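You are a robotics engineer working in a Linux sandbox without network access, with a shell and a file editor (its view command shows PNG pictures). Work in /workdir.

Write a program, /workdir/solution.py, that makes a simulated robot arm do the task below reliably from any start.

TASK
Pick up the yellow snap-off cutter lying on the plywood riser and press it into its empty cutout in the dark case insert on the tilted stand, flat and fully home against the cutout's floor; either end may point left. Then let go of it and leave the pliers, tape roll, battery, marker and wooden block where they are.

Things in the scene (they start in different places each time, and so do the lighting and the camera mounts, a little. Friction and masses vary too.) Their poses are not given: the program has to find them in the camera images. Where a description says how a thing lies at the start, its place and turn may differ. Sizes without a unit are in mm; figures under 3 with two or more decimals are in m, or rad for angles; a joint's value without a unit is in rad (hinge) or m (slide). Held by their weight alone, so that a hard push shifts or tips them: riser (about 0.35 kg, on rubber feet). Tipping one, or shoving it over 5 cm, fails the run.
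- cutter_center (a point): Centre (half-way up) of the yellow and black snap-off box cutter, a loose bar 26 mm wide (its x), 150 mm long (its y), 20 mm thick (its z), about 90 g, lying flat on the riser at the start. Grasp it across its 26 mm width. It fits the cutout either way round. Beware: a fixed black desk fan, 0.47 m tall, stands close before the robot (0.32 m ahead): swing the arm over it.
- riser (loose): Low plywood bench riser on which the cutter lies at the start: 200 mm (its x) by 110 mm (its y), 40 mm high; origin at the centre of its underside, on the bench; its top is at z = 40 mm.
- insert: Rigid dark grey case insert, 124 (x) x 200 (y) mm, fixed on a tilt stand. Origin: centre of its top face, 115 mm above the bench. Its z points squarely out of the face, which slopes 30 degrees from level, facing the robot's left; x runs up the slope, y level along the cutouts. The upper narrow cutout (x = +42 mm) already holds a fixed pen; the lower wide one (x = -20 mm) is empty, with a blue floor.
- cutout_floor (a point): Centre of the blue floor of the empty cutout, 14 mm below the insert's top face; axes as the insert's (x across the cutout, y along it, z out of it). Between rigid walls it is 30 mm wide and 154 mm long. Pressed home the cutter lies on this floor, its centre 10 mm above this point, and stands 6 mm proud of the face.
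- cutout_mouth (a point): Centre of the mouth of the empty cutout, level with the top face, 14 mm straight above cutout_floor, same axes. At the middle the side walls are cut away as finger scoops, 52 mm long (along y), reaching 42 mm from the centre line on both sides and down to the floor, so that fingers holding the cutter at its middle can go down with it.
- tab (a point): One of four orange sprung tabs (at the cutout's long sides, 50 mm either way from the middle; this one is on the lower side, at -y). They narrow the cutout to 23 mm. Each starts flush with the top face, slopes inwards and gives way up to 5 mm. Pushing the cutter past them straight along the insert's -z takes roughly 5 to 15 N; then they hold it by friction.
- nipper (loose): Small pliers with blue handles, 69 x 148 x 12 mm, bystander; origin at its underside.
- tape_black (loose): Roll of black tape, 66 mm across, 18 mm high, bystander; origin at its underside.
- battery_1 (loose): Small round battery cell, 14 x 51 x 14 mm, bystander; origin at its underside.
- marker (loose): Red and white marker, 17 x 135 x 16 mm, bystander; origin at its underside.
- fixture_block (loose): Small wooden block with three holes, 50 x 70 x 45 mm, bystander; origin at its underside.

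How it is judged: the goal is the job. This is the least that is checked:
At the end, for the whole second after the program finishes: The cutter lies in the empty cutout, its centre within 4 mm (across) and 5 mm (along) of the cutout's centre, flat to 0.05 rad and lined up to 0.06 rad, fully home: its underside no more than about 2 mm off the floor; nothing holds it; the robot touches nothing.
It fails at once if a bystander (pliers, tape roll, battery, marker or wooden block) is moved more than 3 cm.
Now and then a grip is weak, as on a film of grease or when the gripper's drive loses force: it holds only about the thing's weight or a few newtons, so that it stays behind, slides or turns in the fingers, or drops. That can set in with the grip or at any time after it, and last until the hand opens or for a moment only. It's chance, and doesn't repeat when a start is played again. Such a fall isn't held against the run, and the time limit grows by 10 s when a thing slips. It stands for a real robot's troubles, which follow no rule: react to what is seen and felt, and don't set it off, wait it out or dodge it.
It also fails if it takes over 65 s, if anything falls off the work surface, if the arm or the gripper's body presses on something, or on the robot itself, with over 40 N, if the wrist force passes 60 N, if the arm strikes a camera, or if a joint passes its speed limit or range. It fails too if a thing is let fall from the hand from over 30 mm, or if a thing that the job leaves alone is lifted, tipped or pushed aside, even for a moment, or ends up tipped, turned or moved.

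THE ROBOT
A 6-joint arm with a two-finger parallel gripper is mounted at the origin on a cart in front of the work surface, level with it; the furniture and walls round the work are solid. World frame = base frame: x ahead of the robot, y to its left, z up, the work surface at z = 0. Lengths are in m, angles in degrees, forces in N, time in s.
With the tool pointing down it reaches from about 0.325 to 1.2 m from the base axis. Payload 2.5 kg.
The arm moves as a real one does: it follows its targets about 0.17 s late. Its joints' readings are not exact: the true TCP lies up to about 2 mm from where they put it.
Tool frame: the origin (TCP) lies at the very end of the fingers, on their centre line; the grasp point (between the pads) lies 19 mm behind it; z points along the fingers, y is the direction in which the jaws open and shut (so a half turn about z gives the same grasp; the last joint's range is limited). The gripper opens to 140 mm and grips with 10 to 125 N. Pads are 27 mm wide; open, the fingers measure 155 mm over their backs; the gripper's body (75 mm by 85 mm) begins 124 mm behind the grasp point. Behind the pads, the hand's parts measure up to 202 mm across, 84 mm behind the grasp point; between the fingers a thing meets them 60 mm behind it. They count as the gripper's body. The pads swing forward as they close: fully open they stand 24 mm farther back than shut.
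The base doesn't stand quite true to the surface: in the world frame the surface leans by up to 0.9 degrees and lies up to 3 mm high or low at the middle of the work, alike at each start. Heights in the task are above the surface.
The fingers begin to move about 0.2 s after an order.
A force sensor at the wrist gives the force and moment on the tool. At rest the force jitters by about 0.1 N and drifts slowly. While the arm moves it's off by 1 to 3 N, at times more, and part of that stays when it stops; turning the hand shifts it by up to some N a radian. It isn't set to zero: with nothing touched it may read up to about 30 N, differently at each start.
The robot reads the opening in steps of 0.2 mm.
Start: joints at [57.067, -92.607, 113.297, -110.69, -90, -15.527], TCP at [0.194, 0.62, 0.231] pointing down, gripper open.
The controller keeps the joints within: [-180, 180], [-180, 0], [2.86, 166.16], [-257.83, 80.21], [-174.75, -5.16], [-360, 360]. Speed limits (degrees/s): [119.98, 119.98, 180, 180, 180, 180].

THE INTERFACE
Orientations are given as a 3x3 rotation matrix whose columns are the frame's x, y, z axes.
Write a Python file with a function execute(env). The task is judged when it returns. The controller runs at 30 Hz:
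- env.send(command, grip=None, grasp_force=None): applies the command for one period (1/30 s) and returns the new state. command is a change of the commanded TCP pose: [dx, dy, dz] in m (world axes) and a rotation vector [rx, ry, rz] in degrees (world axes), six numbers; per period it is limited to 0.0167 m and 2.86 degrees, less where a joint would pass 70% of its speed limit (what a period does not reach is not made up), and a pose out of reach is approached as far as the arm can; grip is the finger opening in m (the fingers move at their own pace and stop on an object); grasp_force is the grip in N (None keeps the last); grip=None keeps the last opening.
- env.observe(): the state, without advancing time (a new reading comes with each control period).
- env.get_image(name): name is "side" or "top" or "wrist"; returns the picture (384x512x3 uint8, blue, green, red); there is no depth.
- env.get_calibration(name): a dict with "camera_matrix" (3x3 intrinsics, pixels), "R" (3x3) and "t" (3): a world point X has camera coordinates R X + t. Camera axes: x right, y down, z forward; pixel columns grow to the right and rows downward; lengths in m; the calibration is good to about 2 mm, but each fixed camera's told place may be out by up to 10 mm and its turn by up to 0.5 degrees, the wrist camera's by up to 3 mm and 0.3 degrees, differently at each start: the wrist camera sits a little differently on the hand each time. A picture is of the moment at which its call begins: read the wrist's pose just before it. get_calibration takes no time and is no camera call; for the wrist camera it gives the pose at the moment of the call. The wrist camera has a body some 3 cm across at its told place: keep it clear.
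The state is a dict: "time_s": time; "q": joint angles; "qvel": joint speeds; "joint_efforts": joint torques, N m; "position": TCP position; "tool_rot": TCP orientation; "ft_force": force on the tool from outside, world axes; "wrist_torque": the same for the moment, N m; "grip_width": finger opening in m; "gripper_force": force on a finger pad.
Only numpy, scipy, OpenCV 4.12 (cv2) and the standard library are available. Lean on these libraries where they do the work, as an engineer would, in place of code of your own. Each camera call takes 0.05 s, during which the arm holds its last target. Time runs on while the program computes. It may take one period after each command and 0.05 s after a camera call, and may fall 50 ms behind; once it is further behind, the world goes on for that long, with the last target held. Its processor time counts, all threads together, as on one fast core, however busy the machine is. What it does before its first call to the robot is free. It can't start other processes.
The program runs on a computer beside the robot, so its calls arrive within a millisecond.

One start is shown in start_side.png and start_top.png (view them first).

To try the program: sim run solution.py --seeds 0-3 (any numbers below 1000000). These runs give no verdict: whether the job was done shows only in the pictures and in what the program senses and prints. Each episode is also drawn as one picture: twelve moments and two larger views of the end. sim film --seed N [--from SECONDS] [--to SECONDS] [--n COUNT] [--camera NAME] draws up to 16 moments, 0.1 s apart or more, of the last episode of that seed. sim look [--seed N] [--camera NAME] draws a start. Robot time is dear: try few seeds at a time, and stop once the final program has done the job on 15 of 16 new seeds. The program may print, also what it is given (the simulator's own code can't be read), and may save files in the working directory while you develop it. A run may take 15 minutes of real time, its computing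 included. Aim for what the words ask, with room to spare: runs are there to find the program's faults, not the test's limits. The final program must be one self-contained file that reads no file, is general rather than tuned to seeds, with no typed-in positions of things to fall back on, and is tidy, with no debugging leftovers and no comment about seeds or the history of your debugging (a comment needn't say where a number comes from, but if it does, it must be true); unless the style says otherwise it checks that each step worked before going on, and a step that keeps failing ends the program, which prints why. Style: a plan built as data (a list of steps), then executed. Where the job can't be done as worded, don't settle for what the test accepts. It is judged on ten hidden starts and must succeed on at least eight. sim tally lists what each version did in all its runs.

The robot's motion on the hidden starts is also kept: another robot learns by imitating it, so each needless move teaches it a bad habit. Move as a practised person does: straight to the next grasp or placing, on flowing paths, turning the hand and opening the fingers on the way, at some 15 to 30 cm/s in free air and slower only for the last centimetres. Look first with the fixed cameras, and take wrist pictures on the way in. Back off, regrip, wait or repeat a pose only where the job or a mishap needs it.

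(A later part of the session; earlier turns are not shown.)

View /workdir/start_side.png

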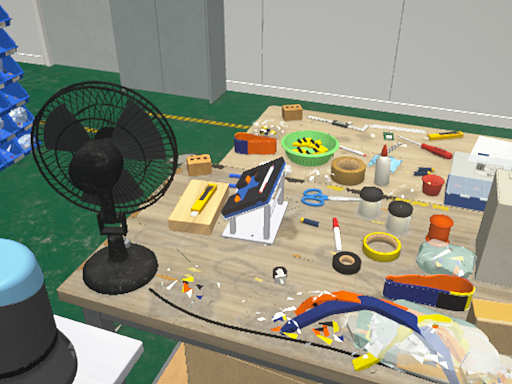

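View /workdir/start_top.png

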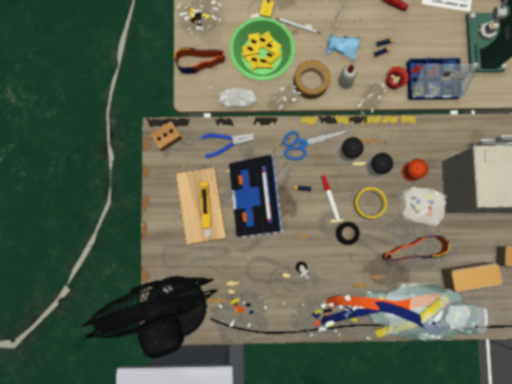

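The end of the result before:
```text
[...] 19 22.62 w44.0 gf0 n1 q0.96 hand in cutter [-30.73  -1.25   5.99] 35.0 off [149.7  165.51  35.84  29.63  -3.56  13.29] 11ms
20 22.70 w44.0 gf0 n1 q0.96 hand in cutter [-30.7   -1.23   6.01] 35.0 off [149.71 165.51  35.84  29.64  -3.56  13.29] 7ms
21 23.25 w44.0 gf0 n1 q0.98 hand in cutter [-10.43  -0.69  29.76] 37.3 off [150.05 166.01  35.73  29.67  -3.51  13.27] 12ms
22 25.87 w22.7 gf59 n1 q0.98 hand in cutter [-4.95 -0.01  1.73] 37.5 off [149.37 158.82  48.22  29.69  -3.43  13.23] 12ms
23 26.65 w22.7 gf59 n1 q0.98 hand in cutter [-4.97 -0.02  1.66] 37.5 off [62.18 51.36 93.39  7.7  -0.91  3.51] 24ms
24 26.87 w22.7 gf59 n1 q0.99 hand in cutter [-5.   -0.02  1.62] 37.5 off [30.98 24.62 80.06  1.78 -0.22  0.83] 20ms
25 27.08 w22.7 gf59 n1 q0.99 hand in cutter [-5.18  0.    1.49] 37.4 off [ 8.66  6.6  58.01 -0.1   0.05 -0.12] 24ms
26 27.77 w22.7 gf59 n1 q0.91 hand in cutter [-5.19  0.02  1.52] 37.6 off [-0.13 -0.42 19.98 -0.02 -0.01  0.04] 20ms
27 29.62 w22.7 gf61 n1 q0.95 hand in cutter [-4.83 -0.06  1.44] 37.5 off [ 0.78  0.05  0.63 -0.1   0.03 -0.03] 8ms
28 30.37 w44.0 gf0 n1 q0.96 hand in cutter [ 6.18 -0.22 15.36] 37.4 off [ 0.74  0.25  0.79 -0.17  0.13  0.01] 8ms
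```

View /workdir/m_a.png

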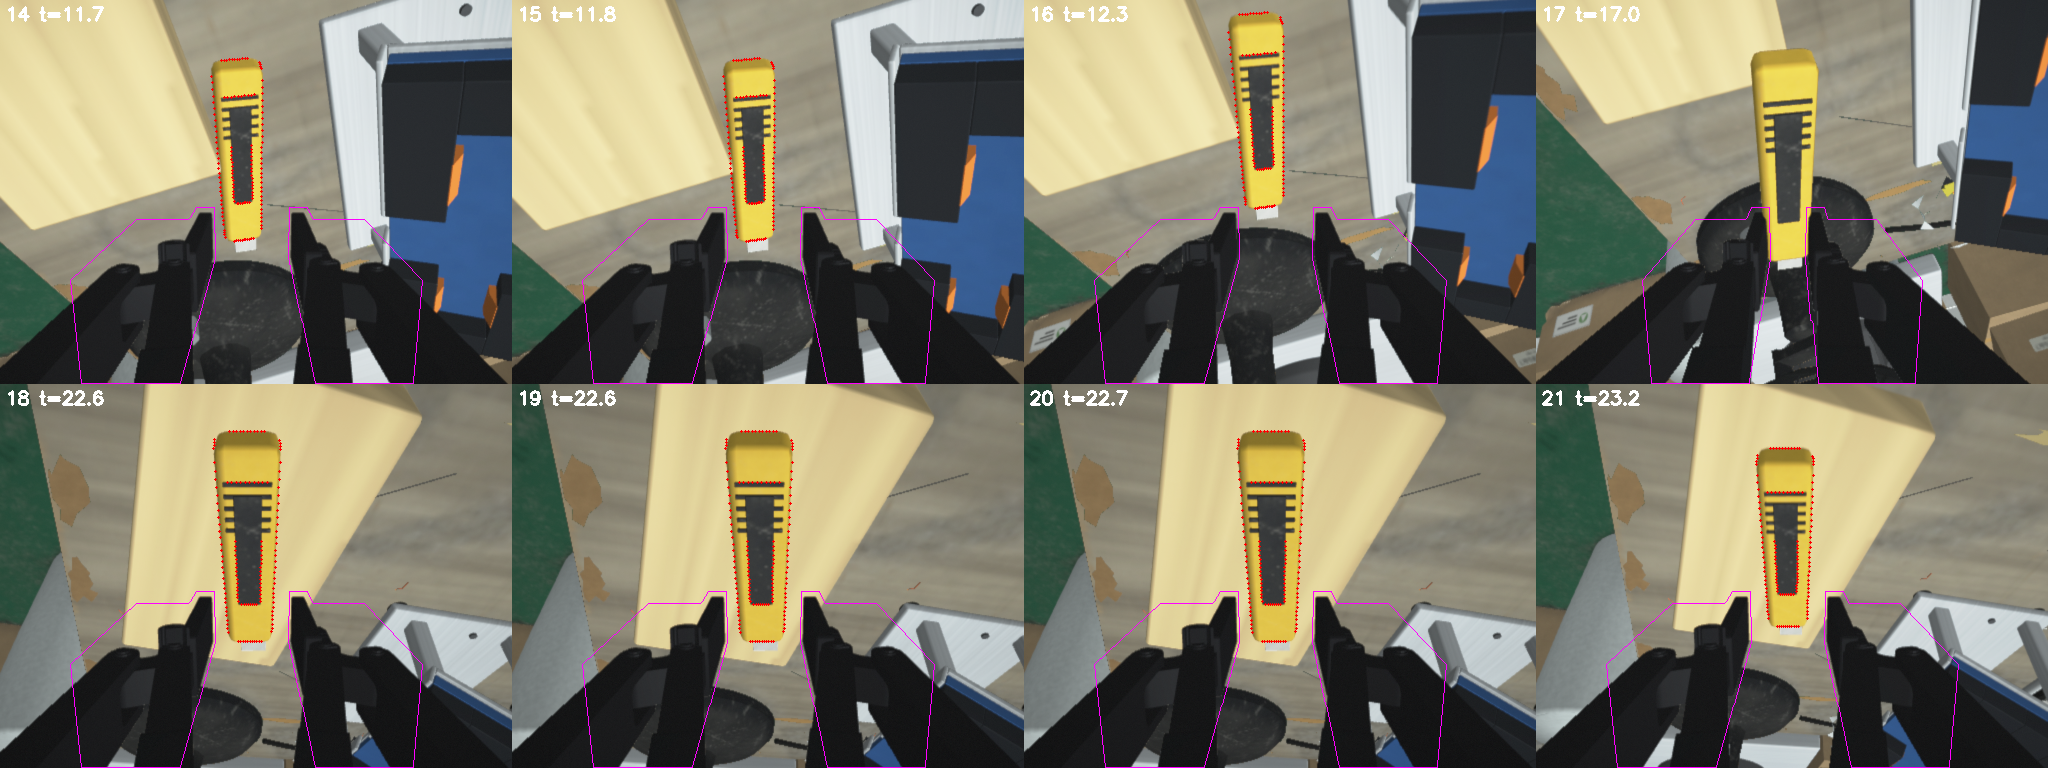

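```bash
cd /workdir && cat -n solution.py | sed -n 1,470p
```

```bash
cd /workdir && cat -n solution.py | sed -n '471,$p'; awk 'length>120' solution.py | wc -l
```

```text
     1	"""Pick the snap-off cutter from the riser and press it home in the tilted case insert.
     2	
     3	The top camera gives rough poses; wrist pictures taken on the way refine them by fitting
     4	edge models.  The hand leans outward about its jaw axis so that the arm clears the fan.
     5	
     6	Frames are 4x4 matrices.  Cutter: origin at its centre, x towards the blunt end, z out of the
     7	marked face.  Cutout: origin at the centre of its mouth, x along it and away from the robot,
     8	y down the slope, z out of the face.
     9	"""
    10	import itertools
    11	from collections import Counter, namedtuple
    12	
    13	import cv2
    14	import numpy as np
    15	from numpy.linalg import inv, norm
    16	from scipy.interpolate import BPoly
    17	from scipy.linalg import block_diag
    18	from scipy.optimize import least_squares
    19	from scipy.spatial.transform import Rotation
    20	
    21	cv2.setNumThreads(1)
    22	
    23	MM, DEG, PERIOD = 1e-3, np.pi / 180, 1 / 30
    24	X, Y, Z = np.eye(3)
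    25	
    26	CUTTER_WIDTH, CUTTER_HALF_HEIGHT, CUTTER_HALF_LENGTH = 26 * MM, 10 * MM, 75 * MM
    27	RISER_TOP = 40 * MM
    28	CUTOUT_DEPTH, MOUTH_HEIGHT, SLOPE = 14 * MM, 105 * MM, 30 * DEG
    29	HOME = CUTTER_HALF_HEIGHT - CUTOUT_DEPTH      # height of the seated cutter's centre over the mouth
    30	BODY_CENTRE = np.array([10.35, 0, 0]) * MM     # of the yellow body, in the cutter's frame
    31	MARKS_HEIGHT = 9.7 * MM                       # of the black marks, in the cutter's frame
    32	
    33	# Keep-out disc round the head of the fixed fan.
    34	FAN_CENTRE, FAN_AXIS = np.array([0.345, 0, 0.315]), np.array([0.976, 0.218, 0])
    35	FAN_RADIUS, FAN_HALF_DEPTH, FAN_MARGIN = 0.155, 0.04, 0.025
    36	
    37	PAD_HALF_WIDTH = 13.5 * MM
    38	WIDE_OPENING, NARROW_OPENING = 56 * MM, 44 * MM
    39	GRIP_FORCE, PRESS_FORCE, TOUCH_FORCE = 60.0, 24.0, 12.0
    40	
    41	
    42	class StepFailed(Exception):
    43	    """A step's check did not hold."""
    44	
    45	
    46	def require(condition, reason):
    47	    if not condition:
    48	        raise StepFailed(reason)
    49	
    50	
    51	# ---------------------------------------------------------------- geometry
    52	
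    53	def frame(position=(0, 0, 0), rotation=np.eye(3)):
    54	    T = np.eye(4)
    55	    T[:3, :3], T[:3, 3] = rotation, position
    56	    return T
    57	
    58	
    59	def turn(axes, *angles):
    60	    return Rotation.from_euler(axes, angles).as_matrix().reshape(3, 3)
    61	
    62	
    63	def twist(x):
    64	    return frame(x[:3], cv2.Rodrigues(np.array(x[3:], float))[0])
    65	
    66	
    67	def untwist(T):
    68	    return np.r_[T[:3, 3], Rotation.from_matrix(T[:3, :3]).as_rotvec()]
    69	
    70	
    71	def transform(T, points):
    72	    return points @ T[:3, :3].T + T[:3, 3]
    73	
    74	
    75	def between(A, B, share, turn_share):
    76	    """The frame `share` of the way from A to B in place and `turn_share` of the way in turn."""
    77	    step = untwist(inv(A) @ B)
    78	    return A @ twist(np.r_[share * step[:3], turn_share * step[3:]])
    79	
    80	
    81	def spread(mm, degrees):
    82	    return np.r_[np.array(mm) * MM, np.array(degrees) * DEG]
    83	
    84	
    85	HALF_TURNS = [np.diag([a, b, a * b, 1.0]) for a in (1, -1) for b in (1, -1)]
    86	
    87	
    88	def alike(T, rotation=np.eye(3)):
    89	    """The half turn that brings the bar's frame T nearest to `rotation`."""
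    90	    return max(HALF_TURNS, key=lambda H: np.trace(rotation.T @ (T @ H)[:3, :3]))
    91	
    92	
    93	def grasp_frame(lean, shift=0.0, roll=0.0):
    94	    """The hand in the cutter's frame, the pads' lowest corner 3.5 mm above its underside."""
    95	    corner = PAD_HALF_WIDTH * np.sin(lean) + NARROW_OPENING / 2 * abs(np.sin(roll))
    96	    return frame((shift - 5 * MM, 0, 3.5 * MM + corner - CUTTER_HALF_HEIGHT), turn("XYX", roll, lean, np.pi))
    97	
    98	
    99	def fan_clearance(hand):
   100	    """Least distance from the arm's links to the fan, with the hand at the given frame."""
   101	    upper, fore, shoulder_height, sideways, forearm_inset = 0.613, 0.571, 0.181, 0.174, 0.135
   102	    wrist = hand[:3, 3] - 0.359 * hand[:3, 2]
   103	    pan = np.arctan2(wrist[1], wrist[0]) - np.arcsin(sideways / norm(wrist[:2]))
   104	    out, side, _ = turn("Z", pan).T
   105	    back = np.cross(side, hand[:3, 2])
   106	    knuckle = wrist + 0.12 * back / norm(back)
   107	    shoulder = shoulder_height * Z + sideways * side
   108	    r, h = (knuckle - shoulder) @ out, (knuckle - shoulder) @ Z
   109	    span = np.hypot(r, h)
   110	    lift = np.arctan2(h, r) + np.arccos(min(1, (upper**2 + span**2 - fore**2) / (2 * upper * span)))
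   111	    elbow = shoulder + upper * (np.cos(lift) * out + np.sin(lift) * Z)
   112	    inset = forearm_inset * side
   113	    links = [(shoulder, elbow, 0.06), (elbow - inset, knuckle - inset, 0.045),
   114	             (knuckle - 1.2 * inset, knuckle, 0.048), (knuckle, wrist, 0.048)]
   115	    gaps = []
   116	    for a, b, radius in links:
   117	        points = np.linspace(a, b, 25) - FAN_CENTRE
   118	        axial = points @ FAN_AXIS
   119	        radial = norm(points - np.outer(axial, FAN_AXIS), axis=1)
   120	        gaps.append(np.hypot((abs(axial) - FAN_HALF_DEPTH).clip(0),
   121	                             (radial - FAN_RADIUS).clip(0)).min() - radius)
   122	    return min(gaps)
   123	
   124	
   125	def insert_clearance(hand, cutout):
   126	    """Least distance from the narrowly open hand and its camera to the insert, coming down from above."""
   127	    behind = np.arange(0, 230, 7)
   128	    stations = (0, 55, 65, 103, 130, 143)
   129	    half_x = np.interp(behind, stations, (14, 14, 20, 20, 30, 38))
   130	    half_y = np.interp(behind, stations, (30, 32, 46, 72, 63, 43))
   131	    outline = [np.c_[sx * half_x, sy * half_y, -behind] * MM for sx in (-1, 0, 1) for sy in (-1, 1)]
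   132	    points = transform(hand, np.vstack([*outline, box((50, 90), (-18, 22), (-205, -240))]))
   133	    points = transform(inv(cutout), np.vstack([points + rise * Z for rise in np.arange(0, 0.1, 0.01)]))
   134	    return (abs(points - np.array([0, -20, -12]) * MM) - np.array([102, 64, 12]) * MM).max(1).min()
   135	
   136	
   137	def choose_lean(*places):
   138	    """The least lean of the hand that clears the fan with the cutter at each of these frames."""
   139	    def room(lean):
   140	        return min(FAN_MARGIN, *(fan_clearance(T @ grasp_frame(lean)) for T in places))
   141	    return max(np.arange(25, 46, 2.5) * DEG, key=room)
   142	
   143	
   144	# ---------------------------------------------------------------- vision
   145	
   146	def yellowness(bgr):
   147	    return (np.minimum(bgr[..., 2], 1.2 * bgr[..., 1]) - bgr[..., 0]) / (bgr[..., 2] + 20)
   148	
   149	
   150	def blueness(bgr):
   151	    return (bgr[..., 0] - bgr[..., 2]) / (bgr[..., 0] + 30)
   152	
   153	
   154	def darkness(bgr):
   155	    return -np.log(bgr[..., 1] + 10)
   156	
   157	
   158	# Across an edge a feature falls going outward; `swell` is how many pixels too far out it looks.
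   159	EdgeKind = namedtuple("EdgeKind", "feature least_fall least_inside swell")
   160	BLUE_EDGE, YELLOW_EDGE, DARK_EDGE = range(3)
   161	EDGE_KINDS = {
   162	    BLUE_EDGE: EdgeKind(blueness, 0.15, 0.3, 0.27),
   163	    YELLOW_EDGE: EdgeKind(yellowness, 0.1, 0.4, 0.0),
   164	    DARK_EDGE: EdgeKind(darkness, 0.3, -5.0, 0.0),
   165	}
   166	
   167	
   168	def edge(a, b, outward, kind, spacing):
   169	    """Rows of (point, tangent, outward direction, kind) along a model edge given in mm."""
   170	    along = np.subtract(b, a)
   171	    count = int(norm(along) / spacing) + 2
   172	    rows = np.empty((count, 10))
   173	    rows[:, :3] = (a + np.outer(np.arange(count) / (count - 1), along)) * MM
   174	    rows[:, 3:] = *(along / norm(along)), *outward, kind
   175	    return rows
   176	
   177	
   178	def cutout_edges(eye):
   179	    """Outline of the blue floor (the foot of each wall that faces the eye, else its rim) and of the insert."""
   180	    walls = [((-22, -42), (22, -42), (0, -1))]
   181	    for sx in (1, -1):
   182	        walls.append(((77 * sx, -11), (77 * sx, 11), (sx, 0)))
   183	        for sy in (1, -1):
   184	            walls += [((26 * sx, 19 * sy), (26 * sx, 38 * sy), (sx, 0)),
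   185	                      ((28 * sx, 15 * sy), (35 * sx, 15 * sy), (0, sy)),
   186	                      ((66 * sx, 15 * sy), (74 * sx, 15 * sy), (0, sy))]
   187	    rows = []
   188	    for a, b, outward in walls:
   189	        z = -CUTOUT_DEPTH / MM if (eye[:2] / MM - a) @ outward < 0 else 0
   190	        rows.append(edge((*a, z), (*b, z), (*outward, 0), BLUE_EDGE, 2.5))
   191	    borders = [((30, 42), (96, 42), (0, 1)), ((-96, 42), (-30, 42), (0, 1)),
   192	               ((-96, -82), (96, -82), (0, -1)), ((-100, -78), (-100, 38), (-1, 0))]
   193	    rows += [edge((*a, 0), (*b, 0), (*outward, 0), DARK_EDGE, 5)
   194	             for a, b, outward in borders if (eye[:2] / MM - a) @ outward < -5]
   195	    return np.vstack(rows)
   196	
   197	
   198	def marks_face(eye):
   199	    return eye[2] > 0.25 * norm(eye)
   200	
   201	
   202	def cutter_edges(eye):
   203	    """Silhouette of the rounded yellow body, and the black marks if their face shows."""
   204	    radius, axes = 3.1, np.eye(3)
   205	    half = np.array([129.9, 26.0, 15.0]) / 2 - radius
   206	    rows = []
   207	    for i, j, k in ((0, 1, 2), (1, 2, 0), (2, 0, 1)):
   208	        for sj, sk in itertools.product((1, -1), repeat=2):
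   209	            middle = BODY_CENTRE / MM + sj * half[j] * axes[j] + sk * half[k] * axes[k]
   210	            ray = eye / MM - middle
   211	            if (ray[j] * sj > 0) != (ray[k] * sk > 0):
   212	                outward = sj * abs(ray[k]) * axes[j] + sk * abs(ray[j]) * axes[k]
   213	                outward /= norm(outward)
   214	                middle, run = middle + radius * outward, (0.92, 0.7, 0.8)[i] * half[i] * axes[i]
   215	                rows.append(edge(middle - run, middle + run, outward, YELLOW_EDGE, (4, 1.5, 3)[i]))
   216	    if marks_face(eye):
   217	        z = MARKS_HEIGHT / MM
   218	        rows += [edge((-14.7, -4, z), (-14.7, 4, z), -X, DARK_EDGE, 1.2),
   219	                 edge((61.7, -8, z), (61.7, 8, z), X, DARK_EDGE, 2),
   220	                 edge((-12, 5.9, z), (30, 5.9, z), Y, DARK_EDGE, 3),
   221	                 edge((-12, -5.9, z), (30, -5.9, z), -Y, DARK_EDGE, 3)]
   222	    return np.vstack(rows)
   223	
   224	
   225	def open_pad_edges(_eye):
   226	    """Outline of the fully open pads, in the hand's frame."""
   227	    rows = []
   228	    for s in (1, -1):
   229	        rows += [edge((-11, 70 * s, -24), (11, 70 * s, -24), (0, -s, 1), DARK_EDGE, 2),
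   230	                 edge((-13.5, 70 * s, -27), (-13.5, 70 * s, -54), -X, DARK_EDGE, 2),
   231	                 edge((12.7, 71.5 * s, -24), (12.7, 75 * s, -24), Z, DARK_EDGE, 1)]
   232	    return np.vstack(rows)
   233	
   234	
   235	def box(*ranges):
   236	    return np.array(list(itertools.product(*ranges))) * MM
   237	
   238	
   239	class View:
   240	    """A picture with its camera; `hidden` marks the pixels that the hand or its load covers."""
   241	
   242	    def __init__(self, image, intrinsics, world_to_camera, hand, speed):
   243	        self.image, self.intrinsics, self.hand, self.speed = image, intrinsics, hand, speed
   244	        self.world_to_camera = world_to_camera
   245	        self.eye = inv(world_to_camera)[:3, 3]
   246	        self.hidden = np.zeros(image.shape[:2], np.uint8)
   247	
   248	    def project(self, T, points):
   249	        rays = transform(self.world_to_camera @ T, points) @ self.intrinsics.T
   250	        return rays[:, :2] / rays[:, 2:]
   251	
   252	    def hide(self, T, corners):
   253	        hull = cv2.convexHull(np.rint(self.project(T, corners)).astype(np.int32))
   254	        cv2.fillConvexPoly(self.hidden, hull, 1)
   255	
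   256	    def hide_fingers(self, opening):
   257	        for s in (1, -1):
   258	            inner = s * opening / 2 / MM
   259	            self.hide(self.hand, box((-15, 15), (inner - s, inner + 9 * s), (-70, 1)))
   260	            self.hide(self.hand, box((-18, 20), (inner, inner + 30 * s), (-110, -42)))
   261	
   262	    def blobs(self, feature, levels, height):
   263	        """(centre, heading, length, width) of the coloured patches, laid on a level plane."""
   264	        cell, corner, cells = 2 * MM, np.array([0.25, -0.6]), (320, 450)
   265	        plane = np.array([[cell, 0, corner[0]], [0, cell, corner[1]], [0, 0, height], [0, 0, 1]])
   266	        values = cv2.warpPerspective(feature(self.image.astype(np.float32)),
   267	                                     self.intrinsics @ self.world_to_camera[:3] @ plane, cells,
   268	                                     flags=cv2.INTER_LINEAR | cv2.WARP_INVERSE_MAP)
   269	        for level in levels:
   270	            mask = cv2.morphologyEx((values > level).astype(np.uint8), cv2.MORPH_CLOSE, np.ones((7, 7)))
   271	            for contour in cv2.findContours(mask, cv2.RETR_EXTERNAL, cv2.CHAIN_APPROX_NONE)[0]:
   272	                m = cv2.moments(contour)
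   273	                if m["m00"] > 150:
   274	                    variances, axes = np.linalg.eigh([[m["mu20"], m["mu11"]], [m["mu11"], m["mu02"]]])
   275	                    width, length = np.sqrt(12 * variances / m["m00"]) * cell
   276	                    centre = corner + cell * np.array([m["m10"], m["m01"]]) / m["m00"]
   277	                    heading = np.arctan2(*(axes[::-1, 1] * np.copysign(1, axes[0, 1])))
   278	                    yield np.r_[centre, height], heading, length, width
   279	
   280	    def match(self, T, edges, reach):
   281	        """Search `reach` pixels either side of a model's edges for the picture's own.
   282	
   283	        Returns the model's rows that are in view, which of them matched, and the pixels and
   284	        normals of those.
   285	        """
   286	        pixels = self.project(T, edges[:, :3])
   287	        inside = ((pixels > 4) & (pixels < np.array(self.hidden.shape[::-1]) - 5)).all(1)
   288	        inside[inside] = self.hidden[tuple(np.rint(pixels[inside]).astype(int).T[::-1])] == 0
   289	        edges, pixels = edges[inside], pixels[inside]
   290	        if not len(edges):
   291	            return edges, np.zeros(0, bool), pixels, pixels
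   292	        tangents, outwards = (self.project(T, edges[:, :3] + MM * edges[:, c:c + 3]) - pixels for c in (3, 6))
   293	        normals = tangents[:, ::-1] * (1, -1) / norm(tangents, axis=1, keepdims=True)
   294	        normals *= np.sign((normals * outwards).sum(1, keepdims=True))
   295	        offsets = np.arange(-reach - 2, reach + 2.1, 0.5)
   296	        grid = (pixels[:, None] + offsets[:, None] * normals[:, None]).astype(np.float32)
   297	        colours = cv2.remap(self.image, grid, None, cv2.INTER_LINEAR, borderMode=cv2.BORDER_REPLICATE).astype(float)
   298	        falls = np.zeros((len(edges), len(offsets) - 8))
   299	        for kind, (feature, least_fall, least_inside, _) in EDGE_KINDS.items():
   300	            chosen = edges[:, 9] == kind
   301	            values = feature(colours[chosen])
   302	            fall = values[:, 2:-6] - values[:, 6:-2]
   303	            falls[chosen] = fall * (fall > least_fall) * (values[:, :-8] > least_inside)
   304	        best = (falls * (1 - 0.3 * (offsets[4:-4] / reach) ** 2)).argmax(1)
   305	        # The edge lies where the colour has changed half-way from the inner to the outer one.
   306	        window = np.take_along_axis(colours, (best[:, None] + np.arange(9))[..., None], 1)
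   307	        change = window - window[:, -1:]
   308	        share = (change * change[:, :1]).sum(2) / ((change[:, :1] ** 2).sum(2) + 1e-6)
   309	        pixels = pixels + normals * (offsets[best] + np.trapezoid(share.clip(0, 1), dx=0.5))[:, None]
   310	        on_tab = (edges[:, 9] == BLUE_EDGE) & (blueness(window[:, -1]) < -0.2)
   311	        good = (falls.max(1) > 0) & ~on_tab
   312	        return edges, good, pixels[good], normals[good]
   313	
   314	
   315	class Estimate(namedtuple("Estimate", "pose covariance inliers quality")):
   316	    """A frame, its covariance about its own axes, and how well it fitted the last picture."""
   317	
   318	    @classmethod
   319	    def guess(cls, pose, sigma):
   320	        """`sigma` is along and about the axes in which the pose is given."""
   321	        to_own = np.kron(np.eye(2), pose[:3, :3].T)
   322	        return cls(pose, to_own @ np.diag(sigma**2) @ to_own.T, 0, 0.0)
   323	
   324	    def loosened(self, sigma):
   325	        return self._replace(covariance=self.covariance + np.diag(sigma**2))
   326	
   327	    def moved(self, T):
   328	        return self._replace(pose=T @ self.pose)
   329	
   330	    @property
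   331	    def seen(self):
   332	        return self.inliers >= 25 and self.quality >= 0.68
   333	
   334	    def fitted(self, view, model):
   335	        """This estimate updated by aligning the model's edges with the picture's.
   336	
   337	        Lighting and motion blur make each kind of edge look thick or thin, so that is fitted too,
   338	        and a picture counts for less the faster the hand was moving.
   339	        The quality is the share of edge points matched, lengthwise and crosswise ones counting alike.
   340	        """
   341	        pixel_noise, swell_noise, tolerance = np.array([0.5, 0.15, 0.8]) + 2.5 * view.speed
   342	        prior = block_diag(np.linalg.cholesky(inv(self.covariance)).T, np.eye(len(EDGE_KINDS)) / swell_noise)
   343	        usual_swell = np.array([kind.swell for kind in EDGE_KINDS.values()])
   344	        scale = view.intrinsics[0, 0] / norm(view.eye - self.pose[:3, 3])
   345	        blur = np.sqrt(np.diag(self.covariance)) * (1, 1, 1, 0.02, 0.07, 0.07)
   346	        reach = np.clip(2.5 * scale * blur.max(), 3, 24)
   347	        x = np.zeros(len(prior))
   348	        while True:
   349	            T = self.pose @ twist(x[:6])
   350	            edges, matched, pixels, normals = view.match(T, model(transform(inv(T), view.eye)), round(reach))
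   351	            if matched.sum() < 12:
   352	                return self._replace(inliers=0, quality=0.0)
   353	            points, kinds = edges[matched, :3], edges[matched, 9].astype(int)
   354	
   355	            def errors(x):
   356	                offsets = view.project(self.pose @ twist(x[:6]), points) - pixels
   357	                return (offsets * normals).sum(1) + (usual_swell + x[6:])[kinds]
   358	
   359	            for softness in (reach / 2, reach / 5):
   360	                weights = 1 / np.hypot(1, errors(x) / softness) / max(pixel_noise, softness)
   361	                fit = least_squares(lambda x: np.r_[weights * errors(x), prior @ x], x,
   362	                                    method="lm", xtol=1e-3, ftol=1e-2)
   363	                x = fit.x
   364	            if reach <= 2:
   365	                break
   366	            reach = max(2, reach / 2.2)
   367	        matched[matched] = abs(errors(x)) < tolerance
   368	        lengthwise = abs(edges[:, 3]) > 0.5
   369	        quality = np.mean([matched[part].sum() / max(12, part.sum()) for part in (lengthwise, ~lengthwise)])
   370	        fit = Estimate(self.pose @ twist(x[:6]), inv(fit.jac.T @ fit.jac)[:6, :6], matched.sum(), quality)
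   371	        return fit.loosened(view.speed * spread([8] * 3, [2] * 3))
   372	
   373	
   374	def best_cutter_fit(view, guesses):
   375	    """The best of the fitted guesses; the blade and the black marks tell one end from the other."""
   376	    def colours(T, start, end, z=MARKS_HEIGHT / MM):
   377	        pixels = view.project(T, np.linspace((start, 0, z), (end, 0, z), 6) * MM).astype(np.float32)
   378	        return cv2.remap(view.image, pixels[None], None, cv2.INTER_LINEAR)[0].astype(float)
   379	
   380	    def merit(fit):
   381	        blade = colours(fit.pose, -72, -64, 0)
   382	        likeness = np.mean((abs(yellowness(blade)) < 0.1) & (blade[:, 1] > 110))
   383	        if marks_face(transform(inv(fit.pose), view.eye)):
   384	            contrast = darkness(colours(fit.pose, 40, 52)) - darkness(colours(fit.pose, -33, -21))
   385	            likeness += 2 * np.mean(contrast > 0.3) - 1
   386	        return fit.inliers * fit.quality * (3 + likeness)
   387	
   388	    return max((guess.fitted(view, cutter_edges) for guess in guesses), key=merit, default=None)
   389	
   390	
   391	def blob_like(blobs, length, width):
   392	    """The blob nearest to the given size, or None if none is near it."""
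   393	    def misfit(blob):
   394	        return abs(blob[2] / length - 1) + 0.5 * abs(blob[3] / width - 1)
   395	    blob = min(blobs, key=misfit, default=None)
   396	    return blob if blob is not None and misfit(blob) < 0.4 else None
   397	
   398	
   399	def cutter_blob(view, height):
   400	    return blob_like(view.blobs(yellowness, (0.44, 0.5, 0.56), height), 128 * MM, 25 * MM)
   401	
   402	
   403	def cutter_on_blob(blob, flip=0.0, roll=0.0, slope=0.0):
   404	    """The cutter's frame if the blob is its body."""
   405	    centre, heading, _, _ = blob
   406	    return frame(centre, turn("ZX", heading, slope) @ turn("ZX", flip, roll)) @ frame(-BODY_CENTRE)
   407	
   408	
   409	# ---------------------------------------------------------------- robot
   410	
   411	class Robot:
   412	    """Keeps the commanded pose, and moves and looks."""
   413	
   414	    def __init__(self, env):
   415	        self.env = env
   416	        self.state = env.observe()
   417	        self.target = self.hand
   418	        self.speed = 0.0
   419	        self.free_force = self.state["ft_force"]
   420	        self.mount_error = np.eye(4)
   421	
   422	    @property
   423	    def hand(self):
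   424	        return frame(self.state["position"], self.state["tool_rot"])
   425	
   426	    @property
   427	    def time(self):
   428	        return self.state["time_s"]
   429	
   430	    @property
   431	    def opening(self):
   432	        return self.state["grip_width"]
   433	
   434	    def send(self, goal=None, grip=None):
   435	        """One control period towards `goal`, in a step small enough to be followed in full."""
   436	        goal = self.target if goal is None else goal
   437	        shift = goal[:3, 3] - self.target[:3, 3]
   438	        spin = Rotation.from_matrix(goal[:3, :3] @ self.target[:3, :3].T).as_rotvec()
   439	        share = 1 / max(1, norm(shift) / (14 * MM), norm(spin) / (2.2 * DEG))
   440	        self.target = between(self.target, goal, share, share)
   441	        position, time = self.state["position"], self.time
   442	        self.state = self.env.send(share * np.r_[shift, spin / DEG], grip=grip, grasp_force=GRIP_FORCE)
   443	        self.speed = norm(self.state["position"] - position) / max(PERIOD, self.time - time)
   444	
   445	    def wait_until(self, condition, timeout, grip=None):
   446	        end = self.time + timeout
   447	        self.send(grip=grip)
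   448	        while not condition() and self.time < end:
   449	            self.send()
   450	        return condition()
   451	
   452	    def tare(self):
   453	        """Note what the force sensor reads while nothing is touched."""
   454	        self.free_force = self.state["ft_force"]
   455	
   456	    def pause(self, seconds):
   457	        for _ in range(round(seconds / PERIOD)):
   458	            self.send()
   459	
   460	    def look(self, name="wrist", masked=True):
   461	        self.state = self.env.observe()
   462	        calibration, hand = self.env.get_calibration(name), self.hand
   463	        camera = frame(calibration["t"], calibration["R"])
   464	        if name == "wrist":
   465	            camera = camera @ hand @ self.mount_error @ inv(hand)
   466	        view = View(self.env.get_image(name), np.array(calibration["camera_matrix"]), camera, hand, self.speed)
   467	        if name == "wrist" and masked:
   468	            view.hide_fingers(self.opening)
   469	        return view
   470
```

```text
   471	    def travel(self, goal, leave, arrive, speed, end_speed=0.02, turning=(0, 0.8), grip=None):
   472	        """Follow a smooth curve to goal(), which may change on the way.
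   473	
   474	        `leave` and `arrive` are the curve's handles at its two ends and `turning` is the part of
   475	        the way over which the hand turns.  Yields the distances done and left in each period.
   476	        """
   477	        start, aim = self.target, goal()
   478	
   479	        def curve(end):
   480	            a, b = start[:3, 3], end[:3, 3]
   481	            return BPoly(np.array([a, a + leave / 2, a + leave, b + arrive, b + arrive / 2, b])[:, None], [0, 1])
   482	
   483	        knots = np.linspace(0, 1, 200)
   484	        steps = norm(np.diff(curve(aim)(knots), axis=0), axis=1) + 1e-9
   485	        done = np.r_[0, np.cumsum(steps)]
   486	        length, angle = done[-1], norm(untwist(inv(start) @ aim)[3:])
   487	        speed = min(speed, 35 * DEG * length * (turning[1] - turning[0]) / (angle + 1e-6))
   488	        speeds = np.minimum(np.sqrt(np.minimum(1e-4 + 1.0 * done, end_speed**2 + 0.5 * (length - done))),
   489	                            end_speed + 4 * (length - done)).clip(0, speed)
   490	        times = self.env.observe()["time_s"] + np.r_[0, np.cumsum(2 * steps / (speeds[1:] + speeds[:-1]))]
   491	        while True:
   492	            now = self.env.observe()["time_s"] + PERIOD
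   493	            aim = between(aim, goal(), 0.25, 0.25)
   494	            gone = np.interp(now, times, done)
   495	            phase = np.interp(gone / length, turning, (0, 1))
   496	            pose = between(start, aim, 0, phase**2 * (3 - 2 * phase))
   497	            pose[:3, 3] = curve(aim)(np.interp(now, times, knots))
   498	            self.send(pose, grip)
   499	            yield gone, length - gone
   500	            if now >= times[-1] and norm(untwist(inv(self.target) @ goal()) / spread([1] * 3, [1] * 3)) < 0.5:
   501	                self.tare()
   502	                return
   503	
   504	    def go(self, goal, speed):
   505	        """Move straight to a frame close by."""
   506	        way = goal[:3, 3] - self.target[:3, 3]
   507	        periods = int(max(norm(way) / speed, norm(untwist(inv(self.target) @ goal)[3:]) / (30 * DEG)) / PERIOD) + 1
   508	        for left in range(periods, 0, -1):
   509	            self.send(between(self.target, goal, 1 / left, 1 / left))
   510	
   511	    def lower(self, pose_at, height_of, axis, force_limit, overrun, glance=None):
   512	        """Lower the hand along `axis`, through pose_at(height), until it is pushed back.
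   513	
   514	        Slows down towards height 0 and gives up `overrun` below it.  Returns whether the force
   515	        was reached.  glance(height) is called in each period.
   516	        """
   517	        height = height_of(self.target)
   518	        while True:
   519	            push = (self.state["ft_force"] - self.free_force) @ axis
   520	            if push > force_limit or height < -overrun:
   521	                break
   522	            if glance:
   523	                glance(height_of(self.hand))
   524	            speed = np.interp(height, (1 * MM, 4 * MM), (4 * MM, 15 * MM))
   525	            height -= speed * PERIOD * np.clip(1.3 - push / force_limit, 0.3, 1)
   526	            self.send(between(self.target, pose_at(height), 0.5, 0.3))
   527	        if push > force_limit:
   528	            self.halt()
   529	        return push > force_limit
   530	
   531	    def halt(self):
   532	        """Take back what the arm has not yet followed."""
   533	        self.send(between(self.target, self.hand, 0.6, 0))
   534	
   535	
   536	class Marks:
   537	    """Falling distances at which to take pictures."""
   538	
   539	    def __init__(self, *distances):
   540	        self.ahead = list(distances)
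   541	
   542	    def passed(self, distance):
   543	        count = len(self.ahead)
   544	        self.ahead = [mark for mark in self.ahead if mark < distance]
   545	        return len(self.ahead) < count
   546	
   547	
   548	# ---------------------------------------------------------------- the job
   549	
   550	VIEW_DRIFT = spread([0.4] * 3, [0.15] * 3)    # what a change of viewpoint may add to an estimate
   551	HOVER = 23 * MM                               # over home, where the carrying ends and the pressing begins
   552	ON_TABS = 9 * MM                              # over home, where the tabs bear the cutter
   553	
   554	# Where along the cutout a centred cutter appears to be, against the hand's lean.
   555	SLANT_ERROR = np.array([25, 30, 35, 40]) * DEG, np.array([-0.4, 0.2, 0.85, 1.25]) * MM
   556	
   557	# Limits on the cutter's shift and turn from home.
   558	ON_INSERT = spread([20, 20, 16], [30, 30, 30])
   559	DOWN_IN_CUTOUT = spread([8, 8, 12], [20, 8, 8])
   560	BETWEEN_WALLS = spread([4, 3, 12], [15, 3.5, 2])
   561	SEATED = spread([4, 3, 2.5], [2.5, 1.5, 2.5])
   562	SEATED_HEIGHT = 1.2 * MM
   563	
   564	
   565	class Job:
   566	    """The steps of the plan, and what they know of the scene."""
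   567	
   568	    def __init__(self, env):
   569	        self.robot = Robot(env)
   570	        self.cutter = None       # estimate of the cutter in the world
   571	        self.held = None         # estimate of the cutter in the hand
   572	        self.cutout = None       # estimate of the cutout in the world
   573	        self.on_riser = None     # the cutter's frame as it lay at the start
   574	        self.sighting = None     # where the top camera put its body
   575	        self.lean = None
   576	        self.trim = 0.0          # shift along the cutout, away from an end that has caught the rim
   577	        self.untried_shifts = [0, -25, 25, -45, 45]    # mm along the cutter, for a grasp on the bench
   578	
   579	    # -- knowledge
   580	
   581	    def cutter_frame(self):
   582	        """The cutter's frame with x away from the robot and z up; square with the cutout if in it."""
   583	        if self.in_mouth():
   584	            return self.cutout.pose @ frame(self.off_home(self.cutter.pose)[:3] + HOME * Z)
   585	        return self.cutter.pose @ alike(self.cutter.pose)
   586	
   587	    def cutter_in_hand(self):
   588	        return self.held.pose @ alike(self.held.pose, grasp_frame(self.lean)[:3, :3].T)
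   589	
   590	    def hand_over_cutout(self, height):
   591	        """The hand that holds the cutter square with the cutout, `height` short of home."""
   592	        along = np.interp(self.lean, *SLANT_ERROR) + self.trim
   593	        return self.cutout.pose @ frame((along, 0, HOME + height)) @ inv(self.cutter_in_hand())
   594	
   595	    def off_home(self, cutter):
   596	        """The cutter's shift and turn from home, in the cutout's axes."""
   597	        T = frame(-HOME * Z) @ inv(self.cutout.pose) @ cutter
   598	        return untwist(T @ alike(T))
   599	
   600	    def within(self, limits, cutter):
   601	        return (abs(self.off_home(cutter)) < limits).all()
   602	
   603	    def higher_end(self):
   604	        """How far the cutter's higher end is from home."""
   605	        _, _, height, _, pitch, _ = self.off_home(self.cutter.pose)
   606	        return height + CUTTER_HALF_LENGTH * abs(pitch)
   607	
   608	    def in_mouth(self):
   609	        return self.within(BETWEEN_WALLS, self.cutter.pose) and self.higher_end() < ON_TABS + 2.5 * MM
   610	
   611	    def seated(self):
   612	        return self.within(SEATED, self.cutter.pose) and self.off_home(self.cutter.pose)[2] < SEATED_HEIGHT
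   613	
   614	    def grasp_fits(self):
   615	        """Whether, held as it is, the cutter can go home with the fingers and the arm clear."""
   616	        hand = inv(self.cutter_in_hand())
   617	        lean = np.arctan2(-hand[0, 2], -hand[2, 2])
   618	        tips = hand[2, 3] + CUTTER_HALF_HEIGHT - PAD_HALF_WIDTH * abs(np.sin(lean))
   619	        return (0 < tips < 11 * MM and -11 * MM < hand[0, 3] < 3 * MM and lean < 50 * DEG
   620	                and fan_clearance(self.hand_over_cutout(0)) > -5 * MM)
   621	
   622	    def on_bench(self):
   623	        return self.cutter.pose[2, 3] < RISER_TOP - 5 * MM
   624	
   625	    # -- sensing
   626	
   627	    def hide_rim(self, view, cutter):
   628	        """Where the cutter is down in the cutout, the rim covers the foot of its end."""
   629	        if self.within(DOWN_IN_CUTOUT, cutter):
   630	            view.hide(self.cutout.pose, box((76, 100), (-20, 20), (0,)))
   631	
   632	    def see_cutter(self, view, guesses=()):
   633	        """Refine the resting cutter's pose, unless one of the other guesses fits better."""
   634	        self.hide_rim(view, self.cutter.pose)
   635	        known = [self.cutter.loosened(VIEW_DRIFT)] if self.cutter.seen else []
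   636	        fit = best_cutter_fit(view, [*known, *guesses])
   637	        if fit is not None and fit.seen:
   638	            self.cutter = fit
   639	            return True
   640	        return False
   641	
   642	    def guesses_on_riser(self, view):
   643	        """Fresh starts from the cutter's outline, for as long as no picture has fitted well."""
   644	        blob = cutter_blob(view, RISER_TOP + CUTTER_HALF_HEIGHT) if self.cutter.quality < 0.9 else None
   645	        if blob is None or norm(blob[0] - self.sighting) > 0.06:
   646	            return []
   647	        return [Estimate.guess(cutter_on_blob(blob, flip), spread([4, 4, 3], [0.7, 0.7, 2])) for flip in (0, np.pi)]
   648	
   649	    def search_cutter(self, view):
   650	        """Look for the cutter lying any way up on the bench, the riser or the insert."""
   651	        sigma = spread([4, 4, 8], [2, 8, 3])
   652	        self.hide_rim(view, self.cutter.pose)
   653	        fit = Estimate(self.cutter.pose, np.diag(spread([2] * 3, [2] * 3) ** 2), 0, 0.0).fitted(view, cutter_edges)
   654	        if fit.quality < 0.9:
   655	            guesses = [fit]
   656	            for support, slope in ((0, 0), (RISER_TOP, 0), (MOUTH_HEIGHT, -SLOPE)):
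   657	                blob = cutter_blob(view, support + CUTTER_HALF_HEIGHT)
   658	                if blob is not None:
   659	                    guesses += [Estimate(cutter_on_blob(blob, flip, roll, slope), np.diag(sigma**2), 0, 0.0)
   660	                                for flip in (0, np.pi) for roll in np.arange(4) * np.pi / 2]
   661	            fit = best_cutter_fit(view, guesses)
   662	        found = fit.inliers >= 60 and fit.quality >= 0.75
   663	        if found:
   664	            self.cutter = fit
   665	        return found
   666	
   667	    def see_cutout(self, view):
   668	        view.hide(self.cutter.pose, box((-77, 77), (-14, 14), (-10, 10)))
   669	        known = self.cutout.loosened(VIEW_DRIFT)
   670	        shifts = (0,) if known.seen else (0, -8 * MM, 8 * MM)
   671	        fit = max((known.moved(frame(shift * X)).fitted(view, cutout_edges) for shift in shifts),
   672	                  key=lambda fit: fit.quality)
   673	        if fit.seen:
   674	            self.cutout = fit
   675	        return fit.seen
   676	
   677	    def see_held(self, view):
   678	        """Measure the cutter in the hand again.  Returns whether it has slid or turned."""
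   679	        known = self.held.moved(view.hand)
   680	        self.hide_rim(view, known.pose)
   681	        near = known.loosened(spread([0.4, 0.1, 0.4], [0.05, 0.3, 0.05]))
   682	        fit = near.fitted(view, cutter_edges)
   683	        if fit.quality < 0.75:
   684	            far = known.loosened(spread([3, 0.3, 3], [0.3, 4, 0.3]))
   685	            slides = [(0, 0), (-6, 0), (6, 0), (0, -10), (0, 10), (0, -22), (0, 22), (0, -35), (0, 35)]
   686	            poses = [far.pose @ twist(spread([0, 0, z], [0, pitch, 0])) for z, pitch in slides]
   687	            fit = best_cutter_fit(view, [near, *(far._replace(pose=pose) for pose in poses)])
   688	        if not fit.seen:
   689	            self.held = self.held._replace(quality=0.0)
   690	        require(fit.seen, "the cutter is not where it was in the hand")
   691	        self.held, self.cutter = fit.moved(inv(view.hand)), fit
   692	        return norm(untwist(inv(known.pose) @ fit.pose) / spread([4.5] * 3, [4] * 3)) > 1
   693	
   694	    def holding(self):
   695	        return 18 * MM < self.robot.opening < CUTTER_WIDTH + 4 * MM
   696	
   697	    def empty(self):
   698	        return self.robot.opening < 6 * MM
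   699	
   700	    def grip_is_firm(self):
   701	        return self.robot.state["gripper_force"] > GRIP_FORCE / 2
   702	
   703	    # -- steps
   704	
   705	    def survey(self):
   706	        top = self.robot.look("top")
   707	        body = cutter_blob(top, RISER_TOP + CUTTER_HALF_HEIGHT)
   708	        floor_height = MOUTH_HEIGHT - CUTOUT_DEPTH * np.cos(SLOPE)
   709	        floor = blob_like(top.blobs(blueness, (0.25, 0.33), floor_height), 122 * MM, 55 * MM)
   710	        require(body is not None, "the top camera does not show the cutter")
   711	        require(floor is not None, "the top camera does not show the empty cutout")
   712	        self.sighting = body[0]
   713	        self.cutter = Estimate.guess(cutter_on_blob(body), spread([15, 15, 3], [1, 1, 3]))
   714	        mouth = frame(floor[0], turn("ZX", floor[1], -SLOPE)) @ frame(CUTOUT_DEPTH * Z)
   715	        self.cutout = Estimate.guess(mouth, spread([4, 4, 3], [0.7, 0.7, 2]))
   716	        self.on_riser = self.cutter_frame()
   717	        self.lean = choose_lean(self.on_riser, mouth @ frame(HOME * Z))
   718	
   719	    def calibrate(self):
   720	        """Find how the wrist camera sits on the hand from where it sees the pads."""
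   721	        view = self.robot.look(masked=False)
   722	        pads = Estimate.guess(view.hand, spread([2] * 3, [0.03] * 3)).fitted(view, open_pad_edges)
   723	        require(pads.seen, "the wrist camera does not show the open fingers")
   724	        self.robot.mount_error = inv(view.hand) @ pads.pose
   725	
   726	    def reach(self):
   727	        """Swing round the fan and bring the open fingers down round the cutter."""
   728	        robot = self.robot
   729	
   730	        def goal():
   731	            return self.cutter_frame() @ grasp_frame(self.lean)
   732	
   733	        way = goal()[:3, 3] - robot.target[:3, 3]
   734	        marks = Marks(0.13, 0.08, 0.035, 0.007)
   735	        for _, left in robot.travel(goal, 0.4 * way * (1, 1, 0), -0.24 * goal()[:3, 2], speed=0.28, grip=WIDE_OPENING):
   736	            if marks.passed(left):
   737	                view = robot.look()
   738	                self.see_cutter(view, self.guesses_on_riser(view))
   739	            require(self.cutter.seen or left > 0.03, "the wrist camera does not show the cutter")
   740	        self.on_riser = self.cutter_frame()
   741	        # The top camera's error is much the same at the cutout as at the cutter.
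   742	        error = transform(self.cutter.pose, BODY_CENTRE) - self.sighting
   743	        self.cutout = self.cutout.moved(frame(error * (1, 1, 0)))
   744	
   745	    def grip(self):
   746	        robot = self.robot
   747	        widths = []
   748	
   749	        def closed():
   750	            widths.append(robot.opening)
   751	            return robot.opening < CUTTER_WIDTH + 4 * MM and len(widths) > 3 and np.ptp(widths[-3:]) < 0.3 * MM
   752	
   753	        robot.wait_until(closed, 1.5, grip=0.0)
   754	        require(self.holding(), "the fingers did not close on the cutter's width")
   755	        require(self.grip_is_firm(), "the grip is weak")
   756	        # The pads centre the cutter and square it up.
   757	        T = inv(robot.hand) @ self.cutter.pose
   758	        flip = alike(T, grasp_frame(self.lean)[:3, :3].T)
   759	        along = (T @ flip)[:3, 0]
   760	        T = frame(T[:3, 3] * (1, 0, 1), turn("YX", np.arctan2(-along[2], along[0]), np.pi)) @ flip
   761	        self.held = self.cutter._replace(pose=T, covariance=np.diag(spread([1, 1, 1.5], [0.4, 0.5, 0.4]) ** 2))
   762	
   763	    def carry(self):
   764	        """Lift the cutter and bring it square over the cutout, unless it is in the mouth already."""
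   765	        robot = self.robot
   766	        if self.in_mouth():
   767	            return
   768	        start, normal = robot.target[:3, 3], self.cutout.pose[:3, 2]
   769	        way = self.hand_over_cutout(HOVER)[:3, 3] - start
   770	        marks, sightings, lifted = Marks(0.09, 0.05, 0.02), 0, False
   771	        up = normal if self.within(ON_INSERT, self.cutter.pose) else Z
   772	        leave = (min(0.04, 0.5 * norm(way)) + max(0.015, way @ up)) * up
   773	        arrive = min(0.08, 0.5 * norm(way)) * normal
   774	        for gone, left in robot.travel(lambda: self.hand_over_cutout(HOVER), leave, arrive,
   775	                                       speed=0.22, turning=(0.08, 0.85)):
   776	            require(self.holding(), "the cutter has left the fingers")
   777	            require(self.grip_is_firm() or gone > left, "the grip has gone weak")
   778	            if marks.passed(left) or (gone > 0.035 and not lifted):
   779	                view = robot.look()
   780	                slipped = self.see_held(view)
   781	                require(lifted or not slipped, "the cutter slips as it is lifted")
   782	                require(self.grasp_fits(), "the cutter is held too far from its middle")
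   783	                sightings += self.see_cutout(view)
   784	                lifted = True
   785	        require(sightings, "the wrist camera does not show the cutout")
   786	
   787	    def press(self):
   788	        robot = self.robot
   789	        marks = Marks(HOVER - 1 * MM)
   790	
   791	        def glance(height):
   792	            require(self.holding(), "the cutter has left the fingers")
   793	            require(self.grip_is_firm() or height > ON_TABS, "the grip has gone weak")
   794	            if marks.passed(height):
   795	                view = robot.look()
   796	                self.see_held(view)
   797	                self.see_cutout(view)
   798	
   799	        pressed = robot.lower(self.hand_over_cutout, lambda hand: self.off_home(hand @ self.held.pose)[2],
   800	                              self.cutout.pose[:3, 2], PRESS_FORCE, overrun=3.5 * MM, glance=glance)
   801	        self.see_held(robot.look())
   802	        pitch = self.off_home(self.cutter.pose)[4]
   803	        if abs(pitch) > 3.5 * DEG and self.higher_end() > ON_TABS + 1 * MM:
   804	            self.trim += 1.5 * MM * np.sign(pitch)
   805	        require(self.seated(), "the cutter did not go home")
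   806	        require(pressed, "the cutter met no firm floor")
   807	
   808	    def release(self):
   809	        robot = self.robot
   810	        require(robot.wait_until(lambda: robot.opening > NARROW_OPENING - 6 * MM, 1.5, grip=NARROW_OPENING),
   811	                "the fingers do not open")
   812	        self.held = None
   813	
   814	    def withdraw(self):
   815	        """Draw the hand back and check on the way that the cutter has stayed home."""
   816	        robot = self.robot
   817	        away = -0.07 * robot.target[:3, 2]
   818	        goal, marks, seen = frame(away) @ robot.target, Marks(0.035), False
   819	        for _, left in robot.travel(lambda: goal, away / 3, -away / 3, speed=0.2):
   820	            if marks.passed(left):
   821	                seen = self.see_cutter(robot.look())
   822	        require(seen or self.see_cutter(robot.look()), "the wrist camera does not show the cutter in the cutout")
   823	        require(self.seated(), "the cutter has not stayed home")
   824	
   825	    # -- steps after a mishap
   826	
   827	    def put_down(self):
   828	        """If the cutter is still in the fingers, and not resting on the insert, lay it on the riser."""
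   829	        robot = self.robot
   830	        robot.halt()
   831	        if self.held is None or self.empty() or self.within(ON_INSERT, robot.hand @ self.held.pose):
   832	            return
   833	        # The hand keeps its lean; a cutter that has turned swings level as its lower end lands.
   834	        goal = self.on_riser @ frame(rotation=grasp_frame(self.lean)[:3, :3]) @ frame(-self.held.pose[:3, 3])
   835	        tilt = abs((goal @ self.held.pose)[2, 0]) if self.held.seen else 0.5
   836	        above = frame((10 * MM + CUTTER_HALF_LENGTH * tilt) * Z) @ goal
   837	        way = (above - robot.target)[:3, 3]
   838	        if norm(way[:2]) > 4 * MM or way[2] < 0:
   839	            arch = 0.4 * norm(way[:2]) * Z
   840	            for _ in robot.travel(lambda: above, arch / 2, arch, speed=0.2):
   841	                if self.empty():
   842	                    return
   843	        robot.lower(lambda height: frame(height * Z) @ goal, lambda hand: hand[2, 3] - goal[2, 3], Z,
   844	                    TOUCH_FORCE, overrun=2 * MM)
   845	        self.cutter = self.held.moved(robot.hand)
   846	
   847	    def find(self):
   848	        """Find where the cutter has come to rest, from farther back if it cannot be seen from here."""
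   849	        robot = self.robot
   850	        robot.pause(0.15)
   851	        robot.tare()
   852	        if not self.search_cutter(robot.look()):
   853	            self.look_from_above(self.cutter.pose[:3, 3])
   854	            if not self.search_cutter(robot.look()):
   855	                blob = cutter_blob(robot.look("top"), RISER_TOP)
   856	                require(blob is not None, "no camera shows the cutter lying flat")
   857	                self.look_from_above(blob[0])
   858	                require(self.search_cutter(robot.look()), "the wrist camera does not show the cutter")
   859	        require(self.see_cutter(robot.look()), "the cutter is still moving")
   860	        require(abs(self.cutter.pose[2, 2]) > 0.6, "the cutter lies on its side")
   861	
   862	    def look_from_above(self, point):
   863	        goal = frame(np.r_[point[:2], 0.2] + 0.08 * X, turn("YX", 25 * DEG, np.pi))
   864	        for _ in self.robot.travel(lambda: goal, 0.04 * Z, np.zeros(3), speed=0.2, turning=(0.2, 1), grip=0.1):
   865	            pass
   866	
   867	    def choose_grasp(self):
   868	        """The usual grasp or, down on the bench, the nearest to it that keeps the hand off the insert."""
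   869	        cutter = self.cutter_frame()
   870	        if not self.on_bench():
   871	            self.lean = choose_lean(cutter, self.cutout.pose @ frame(HOME * Z))
   872	            return grasp_frame(self.lean)
   873	        for shift, roll, lean in itertools.product(self.untried_shifts, (0, -10), (25, 30, 20, 35, 15, 40)):
   874	            grasp = grasp_frame(lean * DEG, shift * MM, roll * DEG)
   875	            at_riser = self.on_riser @ grasp_frame(lean * DEG, shift * MM)
   876	            if (min(fan_clearance(cutter @ grasp), fan_clearance(at_riser)) > 5 * MM
   877	                    and insert_clearance(cutter @ grasp, self.cutout.pose) > 0):
   878	                self.lean = lean * DEG
   879	                self.untried_shifts.remove(shift)
   880	                return grasp
   881	        raise StepFailed("there is no room for the hand where the cutter lies")
   882	
   883	    def reach_by_feel(self):
   884	        """Reach for a cutter that may lie against something, feeling the way down."""
   885	        robot, grasp = self.robot, self.choose_grasp()
   886	        up, short = self.cutter_frame()[:3, 2], (40 if self.on_bench() else 20) * MM
   887	
   888	        def hand_at(height):
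   889	            return frame(height * up) @ self.cutter_frame() @ grasp
   890	
   891	        def height_of(hand):
   892	            return (hand - hand_at(0))[:3, 3] @ up
   893	
   894	        if (abs(transform(inv(self.cutter_frame()), robot.target[:3, 3])) > np.array([20, 8, 25]) * MM).any():
   895	            distance, marks = norm((hand_at(short) - robot.target)[:3, 3]), Marks(0.05, 0.005)
   896	            for _, left in robot.travel(lambda: hand_at(short), 0.3 * distance * Z, min(0.2, 0.8 * distance) * up,
   897	                                        speed=0.2, turning=(0.05, 0.65), grip=NARROW_OPENING):
   898	                if marks.passed(left):
   899	                    self.see_cutter(robot.look())
   900	        robot.go(hand_at(max(0, height_of(robot.target))), speed=0.05)
   901	        if robot.lower(hand_at, height_of, up, TOUCH_FORCE, overrun=0):
   902	            blocked = height_of(robot.hand) > 6 * MM
   903	            robot.go(hand_at(short + 10 * MM) if blocked else frame(3 * MM * up) @ robot.hand, speed=0.08)
   904	            require(not blocked, "something is in the fingers' way")
   905	
   906	    def lift_from_bench(self):
   907	        """Bring a cutter gripped on the bench out from beside the insert, to be gripped again on the riser."""
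   908	        if not self.on_bench():
   909	            return None
   910	        robot = self.robot
   911	        goal = frame(0.09 * Z + 0.04 * self.cutout.pose[:3, 1] * (1, 1, 0)) @ robot.target
   912	        for _ in robot.travel(lambda: goal, 0.05 * Z, -0.02 * Z, speed=0.12):
   913	            require(self.holding(), "the cutter has left the fingers")
   914	        self.see_held(robot.look())
   915	        return GRIP_AGAIN
   916	
   917	
   918	# ---------------------------------------------------------------- the plan
   919	
   920	# A step raises StepFailed if its check fails, and may return steps to be done before the rest.
   921	PLACE = [Job.carry, Job.press, Job.release, Job.withdraw]
   922	GRIP_AGAIN = [Job.put_down, Job.release, Job.find, Job.reach_by_feel, Job.grip, Job.lift_from_bench]
   923	PLAN = [Job.survey, Job.calibrate, Job.reach, Job.grip, *PLACE]
   924	AFTER_FAILURE = {Job.survey: PLAN, Job.calibrate: PLAN[1:]}
   925	AFTER_MISHAP = [*GRIP_AGAIN, *PLACE]
   926	TRIES = 5
   927	
   928	
   929	def execute(env):
   930	    job, steps, failures = Job(env), PLAN, Counter()
   931	    while steps:
   932	        step, *rest = steps
   933	        try:
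   934	            steps = (step(job) or []) + rest
   935	        except StepFailed as failure:
   936	            print(f"{job.robot.time:.1f} s, {step.__name__}: {failure}")
   937	            failures[step] += 1
   938	            if failures[step] == TRIES:
   939	                print(f"Giving up: {step.__name__} failed {TRIES} times.")
   940	                return
   941	            steps = AFTER_FAILURE.get(step, AFTER_MISHAP)
   942	    along, across, height = job.off_home(job.cutter.pose)[:3] / MM
   943	    print(f"The cutter is home: seen {along:+.1f} mm along, {across:+.1f} mm across, {height:+.1f} mm high.")
0
```

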